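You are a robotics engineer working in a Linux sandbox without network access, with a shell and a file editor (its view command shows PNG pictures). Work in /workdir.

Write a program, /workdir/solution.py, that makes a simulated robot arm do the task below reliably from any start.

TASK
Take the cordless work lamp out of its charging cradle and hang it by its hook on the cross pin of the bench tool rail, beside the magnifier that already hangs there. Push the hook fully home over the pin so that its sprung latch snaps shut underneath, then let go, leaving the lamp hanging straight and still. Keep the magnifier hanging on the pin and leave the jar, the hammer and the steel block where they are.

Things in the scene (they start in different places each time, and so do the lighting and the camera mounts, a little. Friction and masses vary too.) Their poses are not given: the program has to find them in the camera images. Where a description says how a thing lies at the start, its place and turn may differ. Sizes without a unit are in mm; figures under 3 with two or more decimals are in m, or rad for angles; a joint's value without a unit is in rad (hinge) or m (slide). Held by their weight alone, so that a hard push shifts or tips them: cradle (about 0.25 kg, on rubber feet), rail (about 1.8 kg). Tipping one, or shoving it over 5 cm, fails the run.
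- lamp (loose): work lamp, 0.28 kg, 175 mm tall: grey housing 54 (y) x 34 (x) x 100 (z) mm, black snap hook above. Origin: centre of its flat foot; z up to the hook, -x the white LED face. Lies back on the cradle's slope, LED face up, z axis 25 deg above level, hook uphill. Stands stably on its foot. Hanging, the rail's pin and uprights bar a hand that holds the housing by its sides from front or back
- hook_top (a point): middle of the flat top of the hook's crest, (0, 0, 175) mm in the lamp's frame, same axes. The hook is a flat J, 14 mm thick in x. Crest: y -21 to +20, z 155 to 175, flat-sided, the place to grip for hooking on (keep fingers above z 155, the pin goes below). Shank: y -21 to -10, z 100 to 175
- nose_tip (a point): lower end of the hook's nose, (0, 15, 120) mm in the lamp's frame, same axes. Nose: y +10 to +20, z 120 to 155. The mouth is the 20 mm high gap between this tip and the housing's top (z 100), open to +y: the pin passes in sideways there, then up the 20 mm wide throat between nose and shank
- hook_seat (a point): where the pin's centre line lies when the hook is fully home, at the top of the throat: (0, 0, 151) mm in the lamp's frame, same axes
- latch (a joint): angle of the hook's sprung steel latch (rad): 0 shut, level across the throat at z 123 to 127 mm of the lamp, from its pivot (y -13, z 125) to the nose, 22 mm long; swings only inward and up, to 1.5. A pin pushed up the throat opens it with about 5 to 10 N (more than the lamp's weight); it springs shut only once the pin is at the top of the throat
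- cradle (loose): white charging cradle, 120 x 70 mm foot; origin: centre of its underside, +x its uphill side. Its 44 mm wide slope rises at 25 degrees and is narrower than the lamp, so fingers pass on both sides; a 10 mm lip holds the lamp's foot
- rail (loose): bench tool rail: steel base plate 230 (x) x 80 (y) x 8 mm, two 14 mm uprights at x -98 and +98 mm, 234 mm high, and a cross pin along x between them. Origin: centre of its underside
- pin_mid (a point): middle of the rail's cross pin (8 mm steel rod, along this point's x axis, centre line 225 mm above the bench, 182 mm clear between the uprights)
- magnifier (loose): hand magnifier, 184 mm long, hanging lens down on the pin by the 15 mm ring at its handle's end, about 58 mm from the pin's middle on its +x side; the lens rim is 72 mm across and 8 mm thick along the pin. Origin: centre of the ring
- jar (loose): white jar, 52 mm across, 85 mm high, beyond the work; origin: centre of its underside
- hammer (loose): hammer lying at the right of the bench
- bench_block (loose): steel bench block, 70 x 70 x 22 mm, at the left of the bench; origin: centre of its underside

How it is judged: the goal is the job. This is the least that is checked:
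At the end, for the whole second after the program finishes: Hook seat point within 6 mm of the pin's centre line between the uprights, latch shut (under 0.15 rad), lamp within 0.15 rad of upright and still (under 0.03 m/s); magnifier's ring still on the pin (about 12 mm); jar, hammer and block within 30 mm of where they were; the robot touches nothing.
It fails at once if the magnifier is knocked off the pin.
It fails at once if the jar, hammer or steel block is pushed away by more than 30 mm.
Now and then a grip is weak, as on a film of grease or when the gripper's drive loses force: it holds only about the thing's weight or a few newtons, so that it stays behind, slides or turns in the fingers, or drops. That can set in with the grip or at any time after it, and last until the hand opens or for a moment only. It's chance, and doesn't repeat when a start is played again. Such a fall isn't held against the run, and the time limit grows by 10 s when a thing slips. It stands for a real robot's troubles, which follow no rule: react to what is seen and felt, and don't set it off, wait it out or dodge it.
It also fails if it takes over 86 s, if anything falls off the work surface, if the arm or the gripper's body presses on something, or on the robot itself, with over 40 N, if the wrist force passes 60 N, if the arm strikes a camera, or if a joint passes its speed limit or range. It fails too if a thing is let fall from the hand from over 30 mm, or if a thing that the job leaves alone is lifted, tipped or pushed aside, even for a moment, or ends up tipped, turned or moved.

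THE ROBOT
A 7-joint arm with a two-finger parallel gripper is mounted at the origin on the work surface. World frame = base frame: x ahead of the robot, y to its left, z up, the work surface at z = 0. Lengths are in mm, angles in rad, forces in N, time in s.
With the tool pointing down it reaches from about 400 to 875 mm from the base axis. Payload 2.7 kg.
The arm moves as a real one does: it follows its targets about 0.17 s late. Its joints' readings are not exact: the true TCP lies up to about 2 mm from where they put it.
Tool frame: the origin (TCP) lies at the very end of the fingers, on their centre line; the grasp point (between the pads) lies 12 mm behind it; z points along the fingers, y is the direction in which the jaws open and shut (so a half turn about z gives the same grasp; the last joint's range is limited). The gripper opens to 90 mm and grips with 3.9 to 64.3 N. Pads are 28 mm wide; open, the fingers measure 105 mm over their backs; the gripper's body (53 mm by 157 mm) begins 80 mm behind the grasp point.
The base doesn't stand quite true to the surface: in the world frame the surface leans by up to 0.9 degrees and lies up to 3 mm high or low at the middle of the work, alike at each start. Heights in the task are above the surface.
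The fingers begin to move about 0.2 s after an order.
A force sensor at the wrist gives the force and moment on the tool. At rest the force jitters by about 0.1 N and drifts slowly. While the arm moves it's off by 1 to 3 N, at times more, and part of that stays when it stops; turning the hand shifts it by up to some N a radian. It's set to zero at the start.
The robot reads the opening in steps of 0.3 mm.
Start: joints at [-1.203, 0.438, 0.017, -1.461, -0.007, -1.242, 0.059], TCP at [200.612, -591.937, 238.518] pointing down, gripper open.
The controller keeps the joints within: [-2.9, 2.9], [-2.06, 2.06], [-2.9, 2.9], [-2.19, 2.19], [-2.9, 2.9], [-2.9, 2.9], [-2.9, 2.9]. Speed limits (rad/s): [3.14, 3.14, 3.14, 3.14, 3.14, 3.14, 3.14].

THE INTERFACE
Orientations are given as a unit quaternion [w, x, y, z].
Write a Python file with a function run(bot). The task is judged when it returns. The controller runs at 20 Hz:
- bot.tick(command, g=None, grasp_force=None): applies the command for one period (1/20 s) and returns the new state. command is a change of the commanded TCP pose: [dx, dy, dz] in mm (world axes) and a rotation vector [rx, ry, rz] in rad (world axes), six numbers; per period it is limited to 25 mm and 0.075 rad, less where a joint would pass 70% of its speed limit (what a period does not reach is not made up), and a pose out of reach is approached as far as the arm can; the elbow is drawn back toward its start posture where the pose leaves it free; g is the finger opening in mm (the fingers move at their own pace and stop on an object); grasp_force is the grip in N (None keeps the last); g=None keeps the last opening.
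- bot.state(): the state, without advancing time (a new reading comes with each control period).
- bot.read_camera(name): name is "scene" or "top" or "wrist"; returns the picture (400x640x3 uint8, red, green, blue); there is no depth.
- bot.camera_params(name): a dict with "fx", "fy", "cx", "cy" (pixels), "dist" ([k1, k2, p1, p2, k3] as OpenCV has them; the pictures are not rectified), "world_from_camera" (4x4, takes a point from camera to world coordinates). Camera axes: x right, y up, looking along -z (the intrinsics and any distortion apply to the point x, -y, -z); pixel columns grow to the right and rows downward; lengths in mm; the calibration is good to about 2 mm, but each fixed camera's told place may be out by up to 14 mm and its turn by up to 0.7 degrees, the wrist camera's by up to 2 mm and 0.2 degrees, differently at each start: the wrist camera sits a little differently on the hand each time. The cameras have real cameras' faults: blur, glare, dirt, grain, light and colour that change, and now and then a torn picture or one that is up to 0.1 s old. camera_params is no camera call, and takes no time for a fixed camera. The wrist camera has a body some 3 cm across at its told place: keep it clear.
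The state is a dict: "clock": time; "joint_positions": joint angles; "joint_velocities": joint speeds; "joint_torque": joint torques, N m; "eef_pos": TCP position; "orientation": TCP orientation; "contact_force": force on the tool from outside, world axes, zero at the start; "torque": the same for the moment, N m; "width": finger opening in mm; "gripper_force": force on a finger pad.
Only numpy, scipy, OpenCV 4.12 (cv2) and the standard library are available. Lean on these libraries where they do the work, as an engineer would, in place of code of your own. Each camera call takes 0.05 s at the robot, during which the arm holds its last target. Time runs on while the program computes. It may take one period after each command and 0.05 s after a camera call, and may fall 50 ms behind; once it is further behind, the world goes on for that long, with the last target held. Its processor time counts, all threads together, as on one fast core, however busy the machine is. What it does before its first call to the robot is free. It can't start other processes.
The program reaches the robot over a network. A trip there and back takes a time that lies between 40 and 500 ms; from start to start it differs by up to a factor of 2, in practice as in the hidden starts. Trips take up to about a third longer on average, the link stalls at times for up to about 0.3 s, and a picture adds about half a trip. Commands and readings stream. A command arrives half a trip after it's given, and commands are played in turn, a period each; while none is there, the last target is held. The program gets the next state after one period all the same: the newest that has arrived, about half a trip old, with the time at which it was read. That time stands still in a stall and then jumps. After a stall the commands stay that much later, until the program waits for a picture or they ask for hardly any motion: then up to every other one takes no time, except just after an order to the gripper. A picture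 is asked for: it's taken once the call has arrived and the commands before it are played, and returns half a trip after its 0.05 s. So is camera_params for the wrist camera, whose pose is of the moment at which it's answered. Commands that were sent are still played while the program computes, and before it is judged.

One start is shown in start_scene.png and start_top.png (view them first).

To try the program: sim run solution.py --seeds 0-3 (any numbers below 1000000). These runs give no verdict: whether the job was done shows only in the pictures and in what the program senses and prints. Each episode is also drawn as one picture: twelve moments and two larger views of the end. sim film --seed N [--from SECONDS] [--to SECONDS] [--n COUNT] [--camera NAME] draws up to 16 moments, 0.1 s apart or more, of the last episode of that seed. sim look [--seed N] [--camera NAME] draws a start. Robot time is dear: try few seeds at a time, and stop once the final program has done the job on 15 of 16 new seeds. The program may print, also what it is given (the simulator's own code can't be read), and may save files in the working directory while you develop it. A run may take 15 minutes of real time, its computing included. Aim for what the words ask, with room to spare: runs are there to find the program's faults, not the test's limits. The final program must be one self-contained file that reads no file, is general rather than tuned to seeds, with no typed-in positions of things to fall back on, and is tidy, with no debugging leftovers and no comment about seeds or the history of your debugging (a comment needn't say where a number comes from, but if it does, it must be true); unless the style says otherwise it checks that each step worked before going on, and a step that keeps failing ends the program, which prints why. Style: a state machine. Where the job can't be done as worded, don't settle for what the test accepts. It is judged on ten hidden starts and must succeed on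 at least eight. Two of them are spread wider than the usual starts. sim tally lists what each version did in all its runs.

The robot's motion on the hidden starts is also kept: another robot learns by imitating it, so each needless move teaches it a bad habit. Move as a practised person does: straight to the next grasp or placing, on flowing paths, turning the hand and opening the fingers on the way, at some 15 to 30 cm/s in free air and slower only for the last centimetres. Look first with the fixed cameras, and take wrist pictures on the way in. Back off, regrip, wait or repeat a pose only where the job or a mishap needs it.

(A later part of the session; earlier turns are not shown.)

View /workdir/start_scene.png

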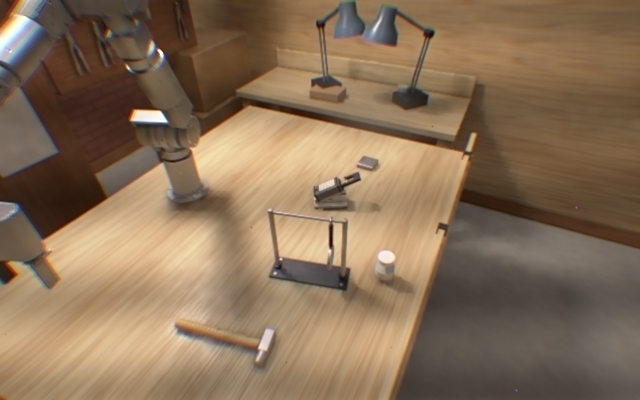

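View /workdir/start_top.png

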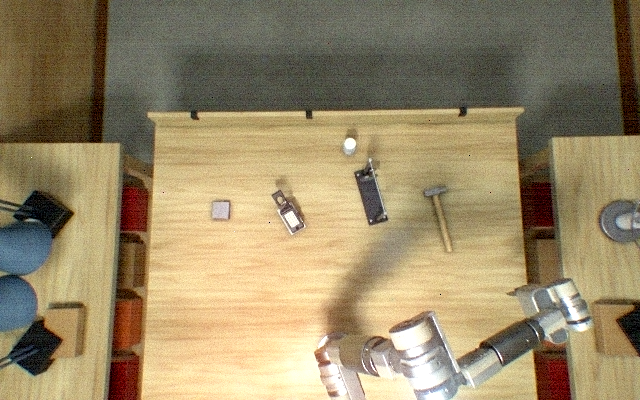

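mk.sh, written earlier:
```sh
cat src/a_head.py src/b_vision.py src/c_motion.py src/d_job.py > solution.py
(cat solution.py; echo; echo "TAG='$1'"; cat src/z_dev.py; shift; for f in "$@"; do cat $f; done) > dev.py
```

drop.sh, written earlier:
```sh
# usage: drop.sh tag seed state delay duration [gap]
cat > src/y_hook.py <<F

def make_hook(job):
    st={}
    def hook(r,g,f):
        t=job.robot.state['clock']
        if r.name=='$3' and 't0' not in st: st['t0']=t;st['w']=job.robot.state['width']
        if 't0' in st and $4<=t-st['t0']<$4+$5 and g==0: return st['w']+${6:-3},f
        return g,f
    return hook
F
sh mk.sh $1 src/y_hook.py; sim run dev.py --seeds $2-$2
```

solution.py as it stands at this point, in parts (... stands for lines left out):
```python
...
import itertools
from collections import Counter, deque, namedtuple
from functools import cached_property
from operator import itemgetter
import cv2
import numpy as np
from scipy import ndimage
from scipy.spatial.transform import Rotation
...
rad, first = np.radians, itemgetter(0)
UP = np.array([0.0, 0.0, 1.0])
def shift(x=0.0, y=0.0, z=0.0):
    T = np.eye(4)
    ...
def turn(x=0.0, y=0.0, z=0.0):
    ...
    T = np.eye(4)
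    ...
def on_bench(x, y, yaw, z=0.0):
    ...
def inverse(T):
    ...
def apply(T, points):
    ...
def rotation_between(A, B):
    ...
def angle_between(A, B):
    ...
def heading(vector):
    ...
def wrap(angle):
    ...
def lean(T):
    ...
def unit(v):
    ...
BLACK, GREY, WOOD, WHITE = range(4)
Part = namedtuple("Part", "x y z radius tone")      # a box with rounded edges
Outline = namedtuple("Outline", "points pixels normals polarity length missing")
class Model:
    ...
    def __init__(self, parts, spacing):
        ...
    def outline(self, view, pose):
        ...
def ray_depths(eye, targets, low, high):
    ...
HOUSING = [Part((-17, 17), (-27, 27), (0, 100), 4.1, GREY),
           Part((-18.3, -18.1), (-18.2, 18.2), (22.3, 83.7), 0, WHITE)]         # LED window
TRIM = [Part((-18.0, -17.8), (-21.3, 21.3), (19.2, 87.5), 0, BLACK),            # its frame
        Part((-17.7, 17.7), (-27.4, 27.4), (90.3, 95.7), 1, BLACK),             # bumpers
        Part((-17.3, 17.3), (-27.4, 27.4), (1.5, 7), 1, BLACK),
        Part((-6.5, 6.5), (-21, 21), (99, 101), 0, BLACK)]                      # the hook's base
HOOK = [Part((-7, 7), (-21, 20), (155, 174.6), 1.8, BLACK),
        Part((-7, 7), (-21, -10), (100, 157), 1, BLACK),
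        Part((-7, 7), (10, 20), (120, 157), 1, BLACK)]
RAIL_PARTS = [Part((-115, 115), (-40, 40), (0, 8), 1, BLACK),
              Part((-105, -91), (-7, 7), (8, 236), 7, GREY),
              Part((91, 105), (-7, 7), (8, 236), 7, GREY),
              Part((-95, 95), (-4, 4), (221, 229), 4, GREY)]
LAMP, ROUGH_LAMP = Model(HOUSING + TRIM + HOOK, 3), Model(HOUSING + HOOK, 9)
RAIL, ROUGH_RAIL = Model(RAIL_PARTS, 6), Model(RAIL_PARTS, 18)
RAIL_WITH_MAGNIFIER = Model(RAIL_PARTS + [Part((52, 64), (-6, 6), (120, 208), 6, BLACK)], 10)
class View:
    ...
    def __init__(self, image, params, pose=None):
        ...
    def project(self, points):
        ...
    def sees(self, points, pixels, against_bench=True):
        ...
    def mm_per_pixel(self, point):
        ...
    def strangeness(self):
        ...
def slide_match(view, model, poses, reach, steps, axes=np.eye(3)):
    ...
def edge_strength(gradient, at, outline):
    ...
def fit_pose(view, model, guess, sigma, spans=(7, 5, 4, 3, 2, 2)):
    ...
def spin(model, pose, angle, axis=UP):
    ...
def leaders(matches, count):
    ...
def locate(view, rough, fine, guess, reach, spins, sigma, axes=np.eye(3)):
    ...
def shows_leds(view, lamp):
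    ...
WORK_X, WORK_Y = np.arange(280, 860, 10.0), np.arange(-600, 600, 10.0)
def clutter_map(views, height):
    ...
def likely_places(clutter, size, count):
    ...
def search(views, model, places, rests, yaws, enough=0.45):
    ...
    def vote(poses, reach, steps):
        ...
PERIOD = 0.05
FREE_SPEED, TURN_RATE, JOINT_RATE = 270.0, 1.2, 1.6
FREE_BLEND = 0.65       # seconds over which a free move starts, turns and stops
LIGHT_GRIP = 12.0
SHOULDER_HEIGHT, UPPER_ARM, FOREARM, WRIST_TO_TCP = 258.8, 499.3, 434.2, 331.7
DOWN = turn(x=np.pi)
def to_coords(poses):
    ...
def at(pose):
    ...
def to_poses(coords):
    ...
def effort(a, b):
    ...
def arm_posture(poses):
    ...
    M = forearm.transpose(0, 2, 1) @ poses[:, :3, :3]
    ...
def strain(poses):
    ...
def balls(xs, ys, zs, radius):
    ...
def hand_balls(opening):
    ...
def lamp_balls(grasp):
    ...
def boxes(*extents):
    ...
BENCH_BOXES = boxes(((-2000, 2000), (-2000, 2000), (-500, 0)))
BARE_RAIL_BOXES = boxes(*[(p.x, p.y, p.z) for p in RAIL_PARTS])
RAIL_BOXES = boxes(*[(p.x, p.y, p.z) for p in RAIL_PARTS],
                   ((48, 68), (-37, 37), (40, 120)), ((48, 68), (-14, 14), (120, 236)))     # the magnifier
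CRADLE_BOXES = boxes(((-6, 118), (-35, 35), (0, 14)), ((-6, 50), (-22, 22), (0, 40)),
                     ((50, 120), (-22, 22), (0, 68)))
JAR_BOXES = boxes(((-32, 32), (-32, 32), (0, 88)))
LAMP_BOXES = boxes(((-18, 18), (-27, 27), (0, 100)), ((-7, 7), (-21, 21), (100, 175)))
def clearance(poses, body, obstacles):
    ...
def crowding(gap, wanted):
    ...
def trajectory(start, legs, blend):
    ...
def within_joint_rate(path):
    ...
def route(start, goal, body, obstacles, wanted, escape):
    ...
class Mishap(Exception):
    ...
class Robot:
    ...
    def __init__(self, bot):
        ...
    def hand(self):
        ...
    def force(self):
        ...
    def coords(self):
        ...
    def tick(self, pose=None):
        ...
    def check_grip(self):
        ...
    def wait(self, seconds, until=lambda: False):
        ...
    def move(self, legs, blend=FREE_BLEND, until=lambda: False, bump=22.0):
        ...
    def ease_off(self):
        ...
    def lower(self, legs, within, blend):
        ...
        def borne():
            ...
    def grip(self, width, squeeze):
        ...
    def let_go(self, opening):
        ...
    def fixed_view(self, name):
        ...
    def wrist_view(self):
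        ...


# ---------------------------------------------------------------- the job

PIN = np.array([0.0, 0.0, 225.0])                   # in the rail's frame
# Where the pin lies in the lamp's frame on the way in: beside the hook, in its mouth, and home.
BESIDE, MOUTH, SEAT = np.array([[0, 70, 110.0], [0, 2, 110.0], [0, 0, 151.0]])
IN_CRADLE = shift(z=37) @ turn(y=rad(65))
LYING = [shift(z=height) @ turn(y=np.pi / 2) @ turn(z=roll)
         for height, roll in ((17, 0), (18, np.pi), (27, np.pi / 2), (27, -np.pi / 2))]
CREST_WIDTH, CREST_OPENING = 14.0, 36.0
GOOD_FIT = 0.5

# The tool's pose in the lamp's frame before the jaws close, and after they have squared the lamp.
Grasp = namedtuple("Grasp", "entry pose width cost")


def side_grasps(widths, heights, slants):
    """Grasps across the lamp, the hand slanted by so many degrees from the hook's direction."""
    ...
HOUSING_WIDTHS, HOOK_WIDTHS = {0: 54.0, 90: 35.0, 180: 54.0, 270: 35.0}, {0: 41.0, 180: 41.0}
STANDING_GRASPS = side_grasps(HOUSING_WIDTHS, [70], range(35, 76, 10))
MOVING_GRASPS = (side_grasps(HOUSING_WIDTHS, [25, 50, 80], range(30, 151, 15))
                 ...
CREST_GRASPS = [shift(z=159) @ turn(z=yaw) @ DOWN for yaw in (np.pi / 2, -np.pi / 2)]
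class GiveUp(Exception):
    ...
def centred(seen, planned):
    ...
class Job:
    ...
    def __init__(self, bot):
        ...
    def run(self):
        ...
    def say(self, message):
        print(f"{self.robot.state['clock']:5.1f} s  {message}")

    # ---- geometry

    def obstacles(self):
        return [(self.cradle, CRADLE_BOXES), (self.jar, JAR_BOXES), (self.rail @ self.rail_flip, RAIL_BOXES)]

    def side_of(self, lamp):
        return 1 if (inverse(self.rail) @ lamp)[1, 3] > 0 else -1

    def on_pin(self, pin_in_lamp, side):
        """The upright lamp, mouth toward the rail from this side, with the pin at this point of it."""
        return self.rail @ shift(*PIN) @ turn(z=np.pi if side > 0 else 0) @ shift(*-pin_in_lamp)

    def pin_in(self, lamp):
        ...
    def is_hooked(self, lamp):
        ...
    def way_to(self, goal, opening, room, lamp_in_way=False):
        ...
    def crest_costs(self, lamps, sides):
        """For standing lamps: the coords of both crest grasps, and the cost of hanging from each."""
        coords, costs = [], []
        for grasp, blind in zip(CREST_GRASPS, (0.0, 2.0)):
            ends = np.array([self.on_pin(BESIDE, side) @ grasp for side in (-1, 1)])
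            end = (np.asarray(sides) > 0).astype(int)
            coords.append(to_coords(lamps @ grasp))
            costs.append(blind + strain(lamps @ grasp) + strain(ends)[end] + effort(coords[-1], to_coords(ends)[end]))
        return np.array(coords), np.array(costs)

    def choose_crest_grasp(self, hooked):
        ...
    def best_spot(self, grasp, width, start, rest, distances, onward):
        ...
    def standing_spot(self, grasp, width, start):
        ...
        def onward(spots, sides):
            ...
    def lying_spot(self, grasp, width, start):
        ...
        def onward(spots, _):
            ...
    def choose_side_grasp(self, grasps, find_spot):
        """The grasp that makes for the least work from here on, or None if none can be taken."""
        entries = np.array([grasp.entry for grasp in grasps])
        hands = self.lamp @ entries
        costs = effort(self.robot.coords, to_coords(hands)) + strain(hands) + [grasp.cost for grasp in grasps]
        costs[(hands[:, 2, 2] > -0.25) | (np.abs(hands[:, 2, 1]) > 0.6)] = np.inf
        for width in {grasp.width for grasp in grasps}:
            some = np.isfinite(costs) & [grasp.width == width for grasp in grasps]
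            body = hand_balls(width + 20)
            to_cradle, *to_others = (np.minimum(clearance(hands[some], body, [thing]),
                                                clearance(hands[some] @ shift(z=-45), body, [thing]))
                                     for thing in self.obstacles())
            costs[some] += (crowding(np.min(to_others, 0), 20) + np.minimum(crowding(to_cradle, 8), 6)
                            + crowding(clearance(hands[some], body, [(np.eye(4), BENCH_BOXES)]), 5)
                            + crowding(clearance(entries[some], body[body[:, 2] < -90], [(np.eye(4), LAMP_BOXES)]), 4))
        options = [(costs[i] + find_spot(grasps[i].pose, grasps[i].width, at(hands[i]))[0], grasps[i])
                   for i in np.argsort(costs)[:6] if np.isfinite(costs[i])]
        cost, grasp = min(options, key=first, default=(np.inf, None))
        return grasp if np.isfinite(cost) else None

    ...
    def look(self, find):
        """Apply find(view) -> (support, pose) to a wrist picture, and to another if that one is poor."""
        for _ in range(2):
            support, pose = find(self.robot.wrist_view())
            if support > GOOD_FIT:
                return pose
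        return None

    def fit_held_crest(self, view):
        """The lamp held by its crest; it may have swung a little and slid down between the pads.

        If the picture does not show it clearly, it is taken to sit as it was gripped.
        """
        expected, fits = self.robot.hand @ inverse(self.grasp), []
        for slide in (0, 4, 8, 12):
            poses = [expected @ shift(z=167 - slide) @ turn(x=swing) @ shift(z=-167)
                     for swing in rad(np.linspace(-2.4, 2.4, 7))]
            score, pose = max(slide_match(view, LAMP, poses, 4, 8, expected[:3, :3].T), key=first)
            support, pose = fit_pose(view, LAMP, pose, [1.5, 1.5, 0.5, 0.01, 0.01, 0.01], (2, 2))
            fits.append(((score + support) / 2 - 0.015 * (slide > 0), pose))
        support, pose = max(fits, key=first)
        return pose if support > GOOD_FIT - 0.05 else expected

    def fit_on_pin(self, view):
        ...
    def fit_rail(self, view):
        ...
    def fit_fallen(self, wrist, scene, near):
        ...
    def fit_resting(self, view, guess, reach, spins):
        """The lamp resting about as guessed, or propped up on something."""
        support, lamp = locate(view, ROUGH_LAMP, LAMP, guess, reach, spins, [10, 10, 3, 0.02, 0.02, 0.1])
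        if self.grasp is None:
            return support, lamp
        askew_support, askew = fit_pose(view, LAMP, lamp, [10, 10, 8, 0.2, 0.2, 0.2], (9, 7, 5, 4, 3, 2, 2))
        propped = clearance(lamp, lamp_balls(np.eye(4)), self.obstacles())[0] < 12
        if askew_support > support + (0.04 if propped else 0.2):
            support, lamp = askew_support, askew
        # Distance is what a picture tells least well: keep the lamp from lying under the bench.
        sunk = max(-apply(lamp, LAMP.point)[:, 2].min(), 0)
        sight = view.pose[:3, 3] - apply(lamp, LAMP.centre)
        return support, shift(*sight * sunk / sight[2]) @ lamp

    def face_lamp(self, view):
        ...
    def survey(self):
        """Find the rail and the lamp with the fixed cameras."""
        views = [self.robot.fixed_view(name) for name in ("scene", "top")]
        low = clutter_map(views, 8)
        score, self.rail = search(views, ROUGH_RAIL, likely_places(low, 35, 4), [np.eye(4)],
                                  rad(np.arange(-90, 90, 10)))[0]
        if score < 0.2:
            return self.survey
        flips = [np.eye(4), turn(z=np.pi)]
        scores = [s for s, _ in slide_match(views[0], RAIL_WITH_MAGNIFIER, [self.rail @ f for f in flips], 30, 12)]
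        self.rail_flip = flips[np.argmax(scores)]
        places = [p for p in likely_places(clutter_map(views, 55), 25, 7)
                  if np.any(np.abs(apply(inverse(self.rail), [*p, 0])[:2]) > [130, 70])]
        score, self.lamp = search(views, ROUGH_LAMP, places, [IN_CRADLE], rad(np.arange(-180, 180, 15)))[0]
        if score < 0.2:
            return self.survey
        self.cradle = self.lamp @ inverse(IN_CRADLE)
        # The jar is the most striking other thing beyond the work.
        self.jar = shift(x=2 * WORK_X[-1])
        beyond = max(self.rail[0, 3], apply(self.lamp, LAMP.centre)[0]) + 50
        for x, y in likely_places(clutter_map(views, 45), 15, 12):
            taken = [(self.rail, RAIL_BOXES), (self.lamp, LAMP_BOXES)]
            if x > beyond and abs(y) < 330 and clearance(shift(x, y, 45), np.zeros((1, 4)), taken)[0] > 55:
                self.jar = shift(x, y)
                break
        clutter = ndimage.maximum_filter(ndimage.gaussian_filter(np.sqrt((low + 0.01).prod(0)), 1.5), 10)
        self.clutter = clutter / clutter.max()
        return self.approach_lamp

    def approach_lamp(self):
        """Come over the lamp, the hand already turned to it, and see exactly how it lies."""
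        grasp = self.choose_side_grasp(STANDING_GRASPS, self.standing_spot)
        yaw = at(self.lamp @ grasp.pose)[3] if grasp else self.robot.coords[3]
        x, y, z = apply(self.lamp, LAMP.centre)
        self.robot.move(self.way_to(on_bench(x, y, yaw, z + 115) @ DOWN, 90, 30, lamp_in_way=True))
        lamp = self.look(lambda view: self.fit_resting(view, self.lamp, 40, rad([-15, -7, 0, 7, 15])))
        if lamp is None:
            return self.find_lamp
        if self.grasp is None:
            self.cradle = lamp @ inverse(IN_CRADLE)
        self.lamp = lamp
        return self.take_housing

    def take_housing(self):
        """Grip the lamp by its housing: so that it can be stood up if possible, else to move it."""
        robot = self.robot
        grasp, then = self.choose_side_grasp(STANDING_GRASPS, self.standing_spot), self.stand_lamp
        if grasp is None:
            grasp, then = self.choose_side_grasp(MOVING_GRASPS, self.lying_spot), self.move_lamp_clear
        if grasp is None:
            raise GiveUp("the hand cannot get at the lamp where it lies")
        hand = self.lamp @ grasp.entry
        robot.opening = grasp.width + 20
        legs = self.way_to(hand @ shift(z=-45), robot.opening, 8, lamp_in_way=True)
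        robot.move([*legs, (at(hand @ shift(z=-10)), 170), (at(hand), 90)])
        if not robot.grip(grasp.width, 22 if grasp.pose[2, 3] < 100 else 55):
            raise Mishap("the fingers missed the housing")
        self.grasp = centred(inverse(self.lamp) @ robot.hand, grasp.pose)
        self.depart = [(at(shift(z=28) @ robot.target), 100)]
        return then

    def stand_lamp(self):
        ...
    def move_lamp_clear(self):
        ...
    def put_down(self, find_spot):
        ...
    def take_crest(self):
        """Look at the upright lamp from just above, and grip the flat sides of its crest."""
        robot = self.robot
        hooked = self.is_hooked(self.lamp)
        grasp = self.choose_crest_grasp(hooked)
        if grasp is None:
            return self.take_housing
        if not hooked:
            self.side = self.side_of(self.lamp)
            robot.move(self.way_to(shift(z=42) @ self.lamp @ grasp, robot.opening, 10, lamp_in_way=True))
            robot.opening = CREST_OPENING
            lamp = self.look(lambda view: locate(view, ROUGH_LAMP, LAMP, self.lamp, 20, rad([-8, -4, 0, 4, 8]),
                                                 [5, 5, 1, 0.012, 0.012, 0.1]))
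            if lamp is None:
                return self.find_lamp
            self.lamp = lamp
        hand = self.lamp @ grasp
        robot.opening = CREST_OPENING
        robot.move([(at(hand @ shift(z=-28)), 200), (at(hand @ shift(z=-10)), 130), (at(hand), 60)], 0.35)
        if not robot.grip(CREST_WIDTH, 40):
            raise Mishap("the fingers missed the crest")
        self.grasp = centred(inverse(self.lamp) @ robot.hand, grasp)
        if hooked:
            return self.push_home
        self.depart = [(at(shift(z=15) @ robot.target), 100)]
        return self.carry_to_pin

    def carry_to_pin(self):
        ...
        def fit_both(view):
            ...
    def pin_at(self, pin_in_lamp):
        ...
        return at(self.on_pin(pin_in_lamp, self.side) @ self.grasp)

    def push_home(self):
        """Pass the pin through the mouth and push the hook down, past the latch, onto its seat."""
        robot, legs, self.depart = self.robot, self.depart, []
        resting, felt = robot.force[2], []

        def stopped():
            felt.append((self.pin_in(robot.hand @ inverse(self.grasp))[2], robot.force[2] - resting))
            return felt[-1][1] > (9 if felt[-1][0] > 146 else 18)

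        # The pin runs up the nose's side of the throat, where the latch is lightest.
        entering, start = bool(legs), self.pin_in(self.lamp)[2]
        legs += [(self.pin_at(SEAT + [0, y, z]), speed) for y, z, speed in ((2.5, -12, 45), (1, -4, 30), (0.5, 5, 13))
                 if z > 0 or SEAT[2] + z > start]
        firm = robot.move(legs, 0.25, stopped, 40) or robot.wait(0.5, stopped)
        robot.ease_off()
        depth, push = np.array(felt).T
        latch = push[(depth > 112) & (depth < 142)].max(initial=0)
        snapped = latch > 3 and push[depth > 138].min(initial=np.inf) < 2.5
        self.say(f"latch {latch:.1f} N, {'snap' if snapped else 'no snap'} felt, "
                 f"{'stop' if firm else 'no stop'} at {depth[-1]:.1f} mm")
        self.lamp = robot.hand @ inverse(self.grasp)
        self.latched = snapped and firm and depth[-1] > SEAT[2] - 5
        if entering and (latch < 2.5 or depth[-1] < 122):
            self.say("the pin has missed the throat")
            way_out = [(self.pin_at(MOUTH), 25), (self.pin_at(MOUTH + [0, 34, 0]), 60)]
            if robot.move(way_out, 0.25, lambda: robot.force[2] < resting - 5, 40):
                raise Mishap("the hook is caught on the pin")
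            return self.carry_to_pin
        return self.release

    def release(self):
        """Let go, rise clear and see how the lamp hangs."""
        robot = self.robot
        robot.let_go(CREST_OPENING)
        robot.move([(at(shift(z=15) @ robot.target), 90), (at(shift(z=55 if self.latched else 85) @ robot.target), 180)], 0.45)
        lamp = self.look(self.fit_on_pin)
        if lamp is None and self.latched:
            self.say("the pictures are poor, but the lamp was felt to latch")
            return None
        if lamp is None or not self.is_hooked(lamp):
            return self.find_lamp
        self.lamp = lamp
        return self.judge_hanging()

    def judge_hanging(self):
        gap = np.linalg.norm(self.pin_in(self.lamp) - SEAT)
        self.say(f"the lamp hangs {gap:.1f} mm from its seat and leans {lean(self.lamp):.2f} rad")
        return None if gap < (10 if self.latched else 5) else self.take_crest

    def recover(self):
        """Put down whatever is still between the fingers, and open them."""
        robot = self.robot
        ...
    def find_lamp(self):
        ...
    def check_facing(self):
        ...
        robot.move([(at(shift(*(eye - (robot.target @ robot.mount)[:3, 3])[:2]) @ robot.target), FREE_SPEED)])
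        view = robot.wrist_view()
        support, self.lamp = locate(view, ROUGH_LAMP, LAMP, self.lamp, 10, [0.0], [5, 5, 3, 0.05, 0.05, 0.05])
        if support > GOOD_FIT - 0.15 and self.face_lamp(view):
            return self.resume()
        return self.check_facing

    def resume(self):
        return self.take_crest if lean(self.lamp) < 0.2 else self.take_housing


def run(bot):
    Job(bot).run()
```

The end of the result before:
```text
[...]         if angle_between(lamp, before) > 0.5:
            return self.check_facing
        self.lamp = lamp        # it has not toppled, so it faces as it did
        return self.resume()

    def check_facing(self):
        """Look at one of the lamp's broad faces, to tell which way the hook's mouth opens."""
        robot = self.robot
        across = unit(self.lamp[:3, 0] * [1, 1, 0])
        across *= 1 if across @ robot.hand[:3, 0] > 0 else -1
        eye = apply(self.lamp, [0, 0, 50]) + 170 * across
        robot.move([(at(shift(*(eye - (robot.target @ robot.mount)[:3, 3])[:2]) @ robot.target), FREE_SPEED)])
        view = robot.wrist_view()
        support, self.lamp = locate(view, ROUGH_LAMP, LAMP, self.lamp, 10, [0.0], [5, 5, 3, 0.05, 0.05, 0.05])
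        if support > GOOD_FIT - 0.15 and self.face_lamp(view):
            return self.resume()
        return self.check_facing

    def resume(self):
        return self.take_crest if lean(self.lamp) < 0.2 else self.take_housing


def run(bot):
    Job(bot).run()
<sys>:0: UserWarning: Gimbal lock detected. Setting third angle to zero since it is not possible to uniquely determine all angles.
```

```bash
cd /workdir; python3 - <<'E'
s=open('src/d_job.py').read()
a=s.index("        # The jar is the most striking");b=s.index("        clutter = ndimage.maximum_filter")
s=s[:a]+"        self.jar = self.find_jar(views)\n"+s[b:]
s=s.replace('''    def fit_held_crest(''','''    def find_jar(self, views):
        """The most striking other thing beyond the work, or None."""
        beyond = max(self.rail[0, 3], apply(self.lamp, LAMP.centre)[0]) + 50
        known = [(self.rail, RAIL_BOXES), (self.lamp, LAMP_BOXES)]
        for x, y in likely_places(clutter_map(views, 45), 15, 12):
            if x > beyond and abs(y) < 330 and clearance(shift(x, y, 45), np.zeros((1, 4)), known)[0] > 55:
                return shift(x, y)
        return None

    def fit_held_crest(''')
s=s.replace('''        return [(self.cradle, CRADLE_BOXES), (self.jar, JAR_BOXES), (self.rail @ self.rail_flip, RAIL_BOXES)]''','''        """The (pose, boxes) to keep clear of, the cradle first."""
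        things = [(self.cradle, CRADLE_BOXES), (self.jar, JAR_BOXES), (self.rail @ self.rail_flip, RAIL_BOXES)]
        return [thing for thing in things if thing[0] is not None]''')
s=s.replace('''        robot.move([(at(shift(z=15) @ robot.target), 90), (at(shift(z=55 if self.latched else 85) @ robot.target), 180)], 0.45)''','''        rise = 55 if self.latched else 85       # a hook that rests on its latch stands higher
        robot.move([(at(shift(z=15) @ robot.target), 90), (at(shift(z=rise) @ robot.target), 180)], 0.45)''')
s=s.replace('''    def judge_hanging(self):
''','''    def judge_hanging(self):
        """Finish if the hook is home, else take it again for another push."""
''').replace('''    def resume(self):
''','''    def resume(self):
        """The state in which to go on with a lamp that has been found again."""
''').replace('''    def side_of(self, lamp):
        return 1 if (inverse(self.rail) @ lamp)[1, 3] > 0 else -1''','''    def side_of(self, pose):
        return 1 if (inverse(self.rail) @ pose)[1, 3] > 0 else -1''')
s=s.replace("        if self.grasp is None:\n            return support, lamp\n","        if self.grasp is None:      # not touched yet\n            return support, lamp\n")
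s=s.replace("for grasp, blind in zip(CREST_GRASPS, (0.0, 2.0)):","for grasp, poor_view in zip(CREST_GRASPS, (0.0, 2.0)):").replace("""            costs.append(blind + strain(lamps @ grasp) + strain(ends)[end] + effort(coords[-1], to_coords(ends)[end]))""","""            costs.append(poor_view + strain(lamps @ grasp) + strain(ends)[end]
                         + effort(coords[-1], to_coords(ends)[end]))""")
s=s.replace("""                            + crowding(clearance(hands[some], body, [(np.eye(4), BENCH_BOXES)]), 5)
                            + crowding(clearance(entries[some], body[body[:, 2] < -90], [(np.eye(4), LAMP_BOXES)]), 4))""","""                            + crowding(to_bench, 5) + crowding(to_lamp, 4))""").replace("""            costs[some] += (crowding(np.min""","""            to_bench = clearance(hands[some], body, [(np.eye(4), BENCH_BOXES)])
            to_lamp = clearance(entries[some], body[body[:, 2] < -90], [(np.eye(4), LAMP_BOXES)])
            costs[some] += (crowding(np.min""")
s=s.replace("""        costs[(hands[:, 2, 2] > -0.25) | (np.abs(hands[:, 2, 1]) > 0.6)] = np.inf""","""        costs[(hands[:, 2, 2] > -0.25) | (np.abs(hands[:, 2, 1]) > 0.6)] = np.inf   # fingers down, jaws level""")
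s=s.replace("robot.grip(grasp.width, 22 if grasp.pose[2, 3] < 100 else 55)","robot.grip(grasp.width, FIRM_GRIP if grasp.width in HOOK_WIDTHS.values() else HOUSING_GRIP)").replace("robot.grip(CREST_WIDTH, 40)","robot.grip(CREST_WIDTH, CREST_GRIP)")
s=s.replace("GOOD_FIT = 0.5\n","HOUSING_GRIP, CREST_GRIP, FIRM_GRIP = 22.0, 40.0, 55.0\nGOOD_FIT = 0.5                                      # share of a model's edges found in a picture\n")
s=s.replace('''        def stopped():
''','''        def stopped():
            """Note the pin's depth and the push; True at a stop that is firmer than the latch."""
''')
s=s.replace("""        # The pin runs up the nose's side of the throat, where the latch is lightest.
        entering, start = bool(legs), self.pin_in(self.lamp)[2]
        legs += [(self.pin_at(SEAT + [0, y, z]), speed) for y, z, speed in ((2.5, -12, 45), (1, -4, 30), (0.5, 5, 13))
                 if z > 0 or SEAT[2] + z > start]""","""        entering, start = bool(legs), self.pin_in(self.lamp)[2]
        legs += [(self.pin_at(SEAT + [0, y, z]), speed) for y, z, speed in PUSH if z > 0 or SEAT[2] + z > start]""")
s=s.replace("IN_CRADLE = ","# The push, as (y, z, speed) from the seat: up the nose's side of the throat, where the latch is lightest.\nPUSH = ((2.5, -12, 45), (1, -4, 30), (0.5, 5, 13))\nIN_CRADLE = ",1)
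s=s.replace("take_housing","take_lamp")
open('src/d_job.py','w').write(s)
E
sh mk.sh x; awk 'length>120' solution.py; python3 -m pyflakes solution.py 2>&1 | head; sh drop.sh h 14 carry_to_pin 1.2 0.5; sh drop.sh i 15 push_home 0.75 0.6
```

```text
seed 14: ran (49.43 s, 2.35 s of it while the program computed)
  peaks (forces smoothed over 0.04 s; joint_speed as a share of its limit): {'wrist_N': 32.21, 'joint_speed': 0.69}
  printed:
      0.0 s  survey
      0.3 s  approach_lamp
      5.2 s  take_lamp
      7.2 s  stand_lamp
     10.9 s  take_crest
     15.0 s  carry_to_pin
     17.1 s  the lamp slipped out of the fingers
     17.1 s  recover
     18.0 s  find_lamp
     19.8 s  take_lamp
     23.9 s  move_lamp_clear
     26.0 s  approach_lamp
     27.7 s  take_lamp
     29.6 s  stand_lamp
     33.1 s  take_crest
     37.5 s  carry_to_pin
     39.6 s  push_home
     42.9 s  latch 7.5 N, snap felt, stop at 154.2 mm
     42.9 s  release
     44.5 s  the lamp hangs 2.2 mm from its seat and leans 0.02 rad
    saved h_93505
seed 14 drawn, picture: /workdir/pics/film_31_14.png
1 run
seed 15: ran (36.33 s, 9.6 s of it while the program computed)
  peaks (forces smoothed over 0.04 s; joint_speed as a share of its limit): {'wrist_N': 21.65, 'joint_speed': 0.47}
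  printed:
      0.0 s  survey
      0.3 s  approach_lamp
      3.6 s  take_lamp
      5.7 s  stand_lamp
      9.7 s  take_crest
     14.3 s  carry_to_pin
     16.4 s  push_home
     18.2 s  the lamp slipped out of the fingers
     18.2 s  recover
     19.0 s  find_lamp
     20.8 s  find_lamp
     23.9 s  find_lamp
     26.9 s  find_lamp
     29.9 s  find_lamp
     32.9 s  giving up: find_lamp keeps failing
    saved i_94238
seed 15 drawn, picture: /workdir/pics/film_32_15.png
1 run
```

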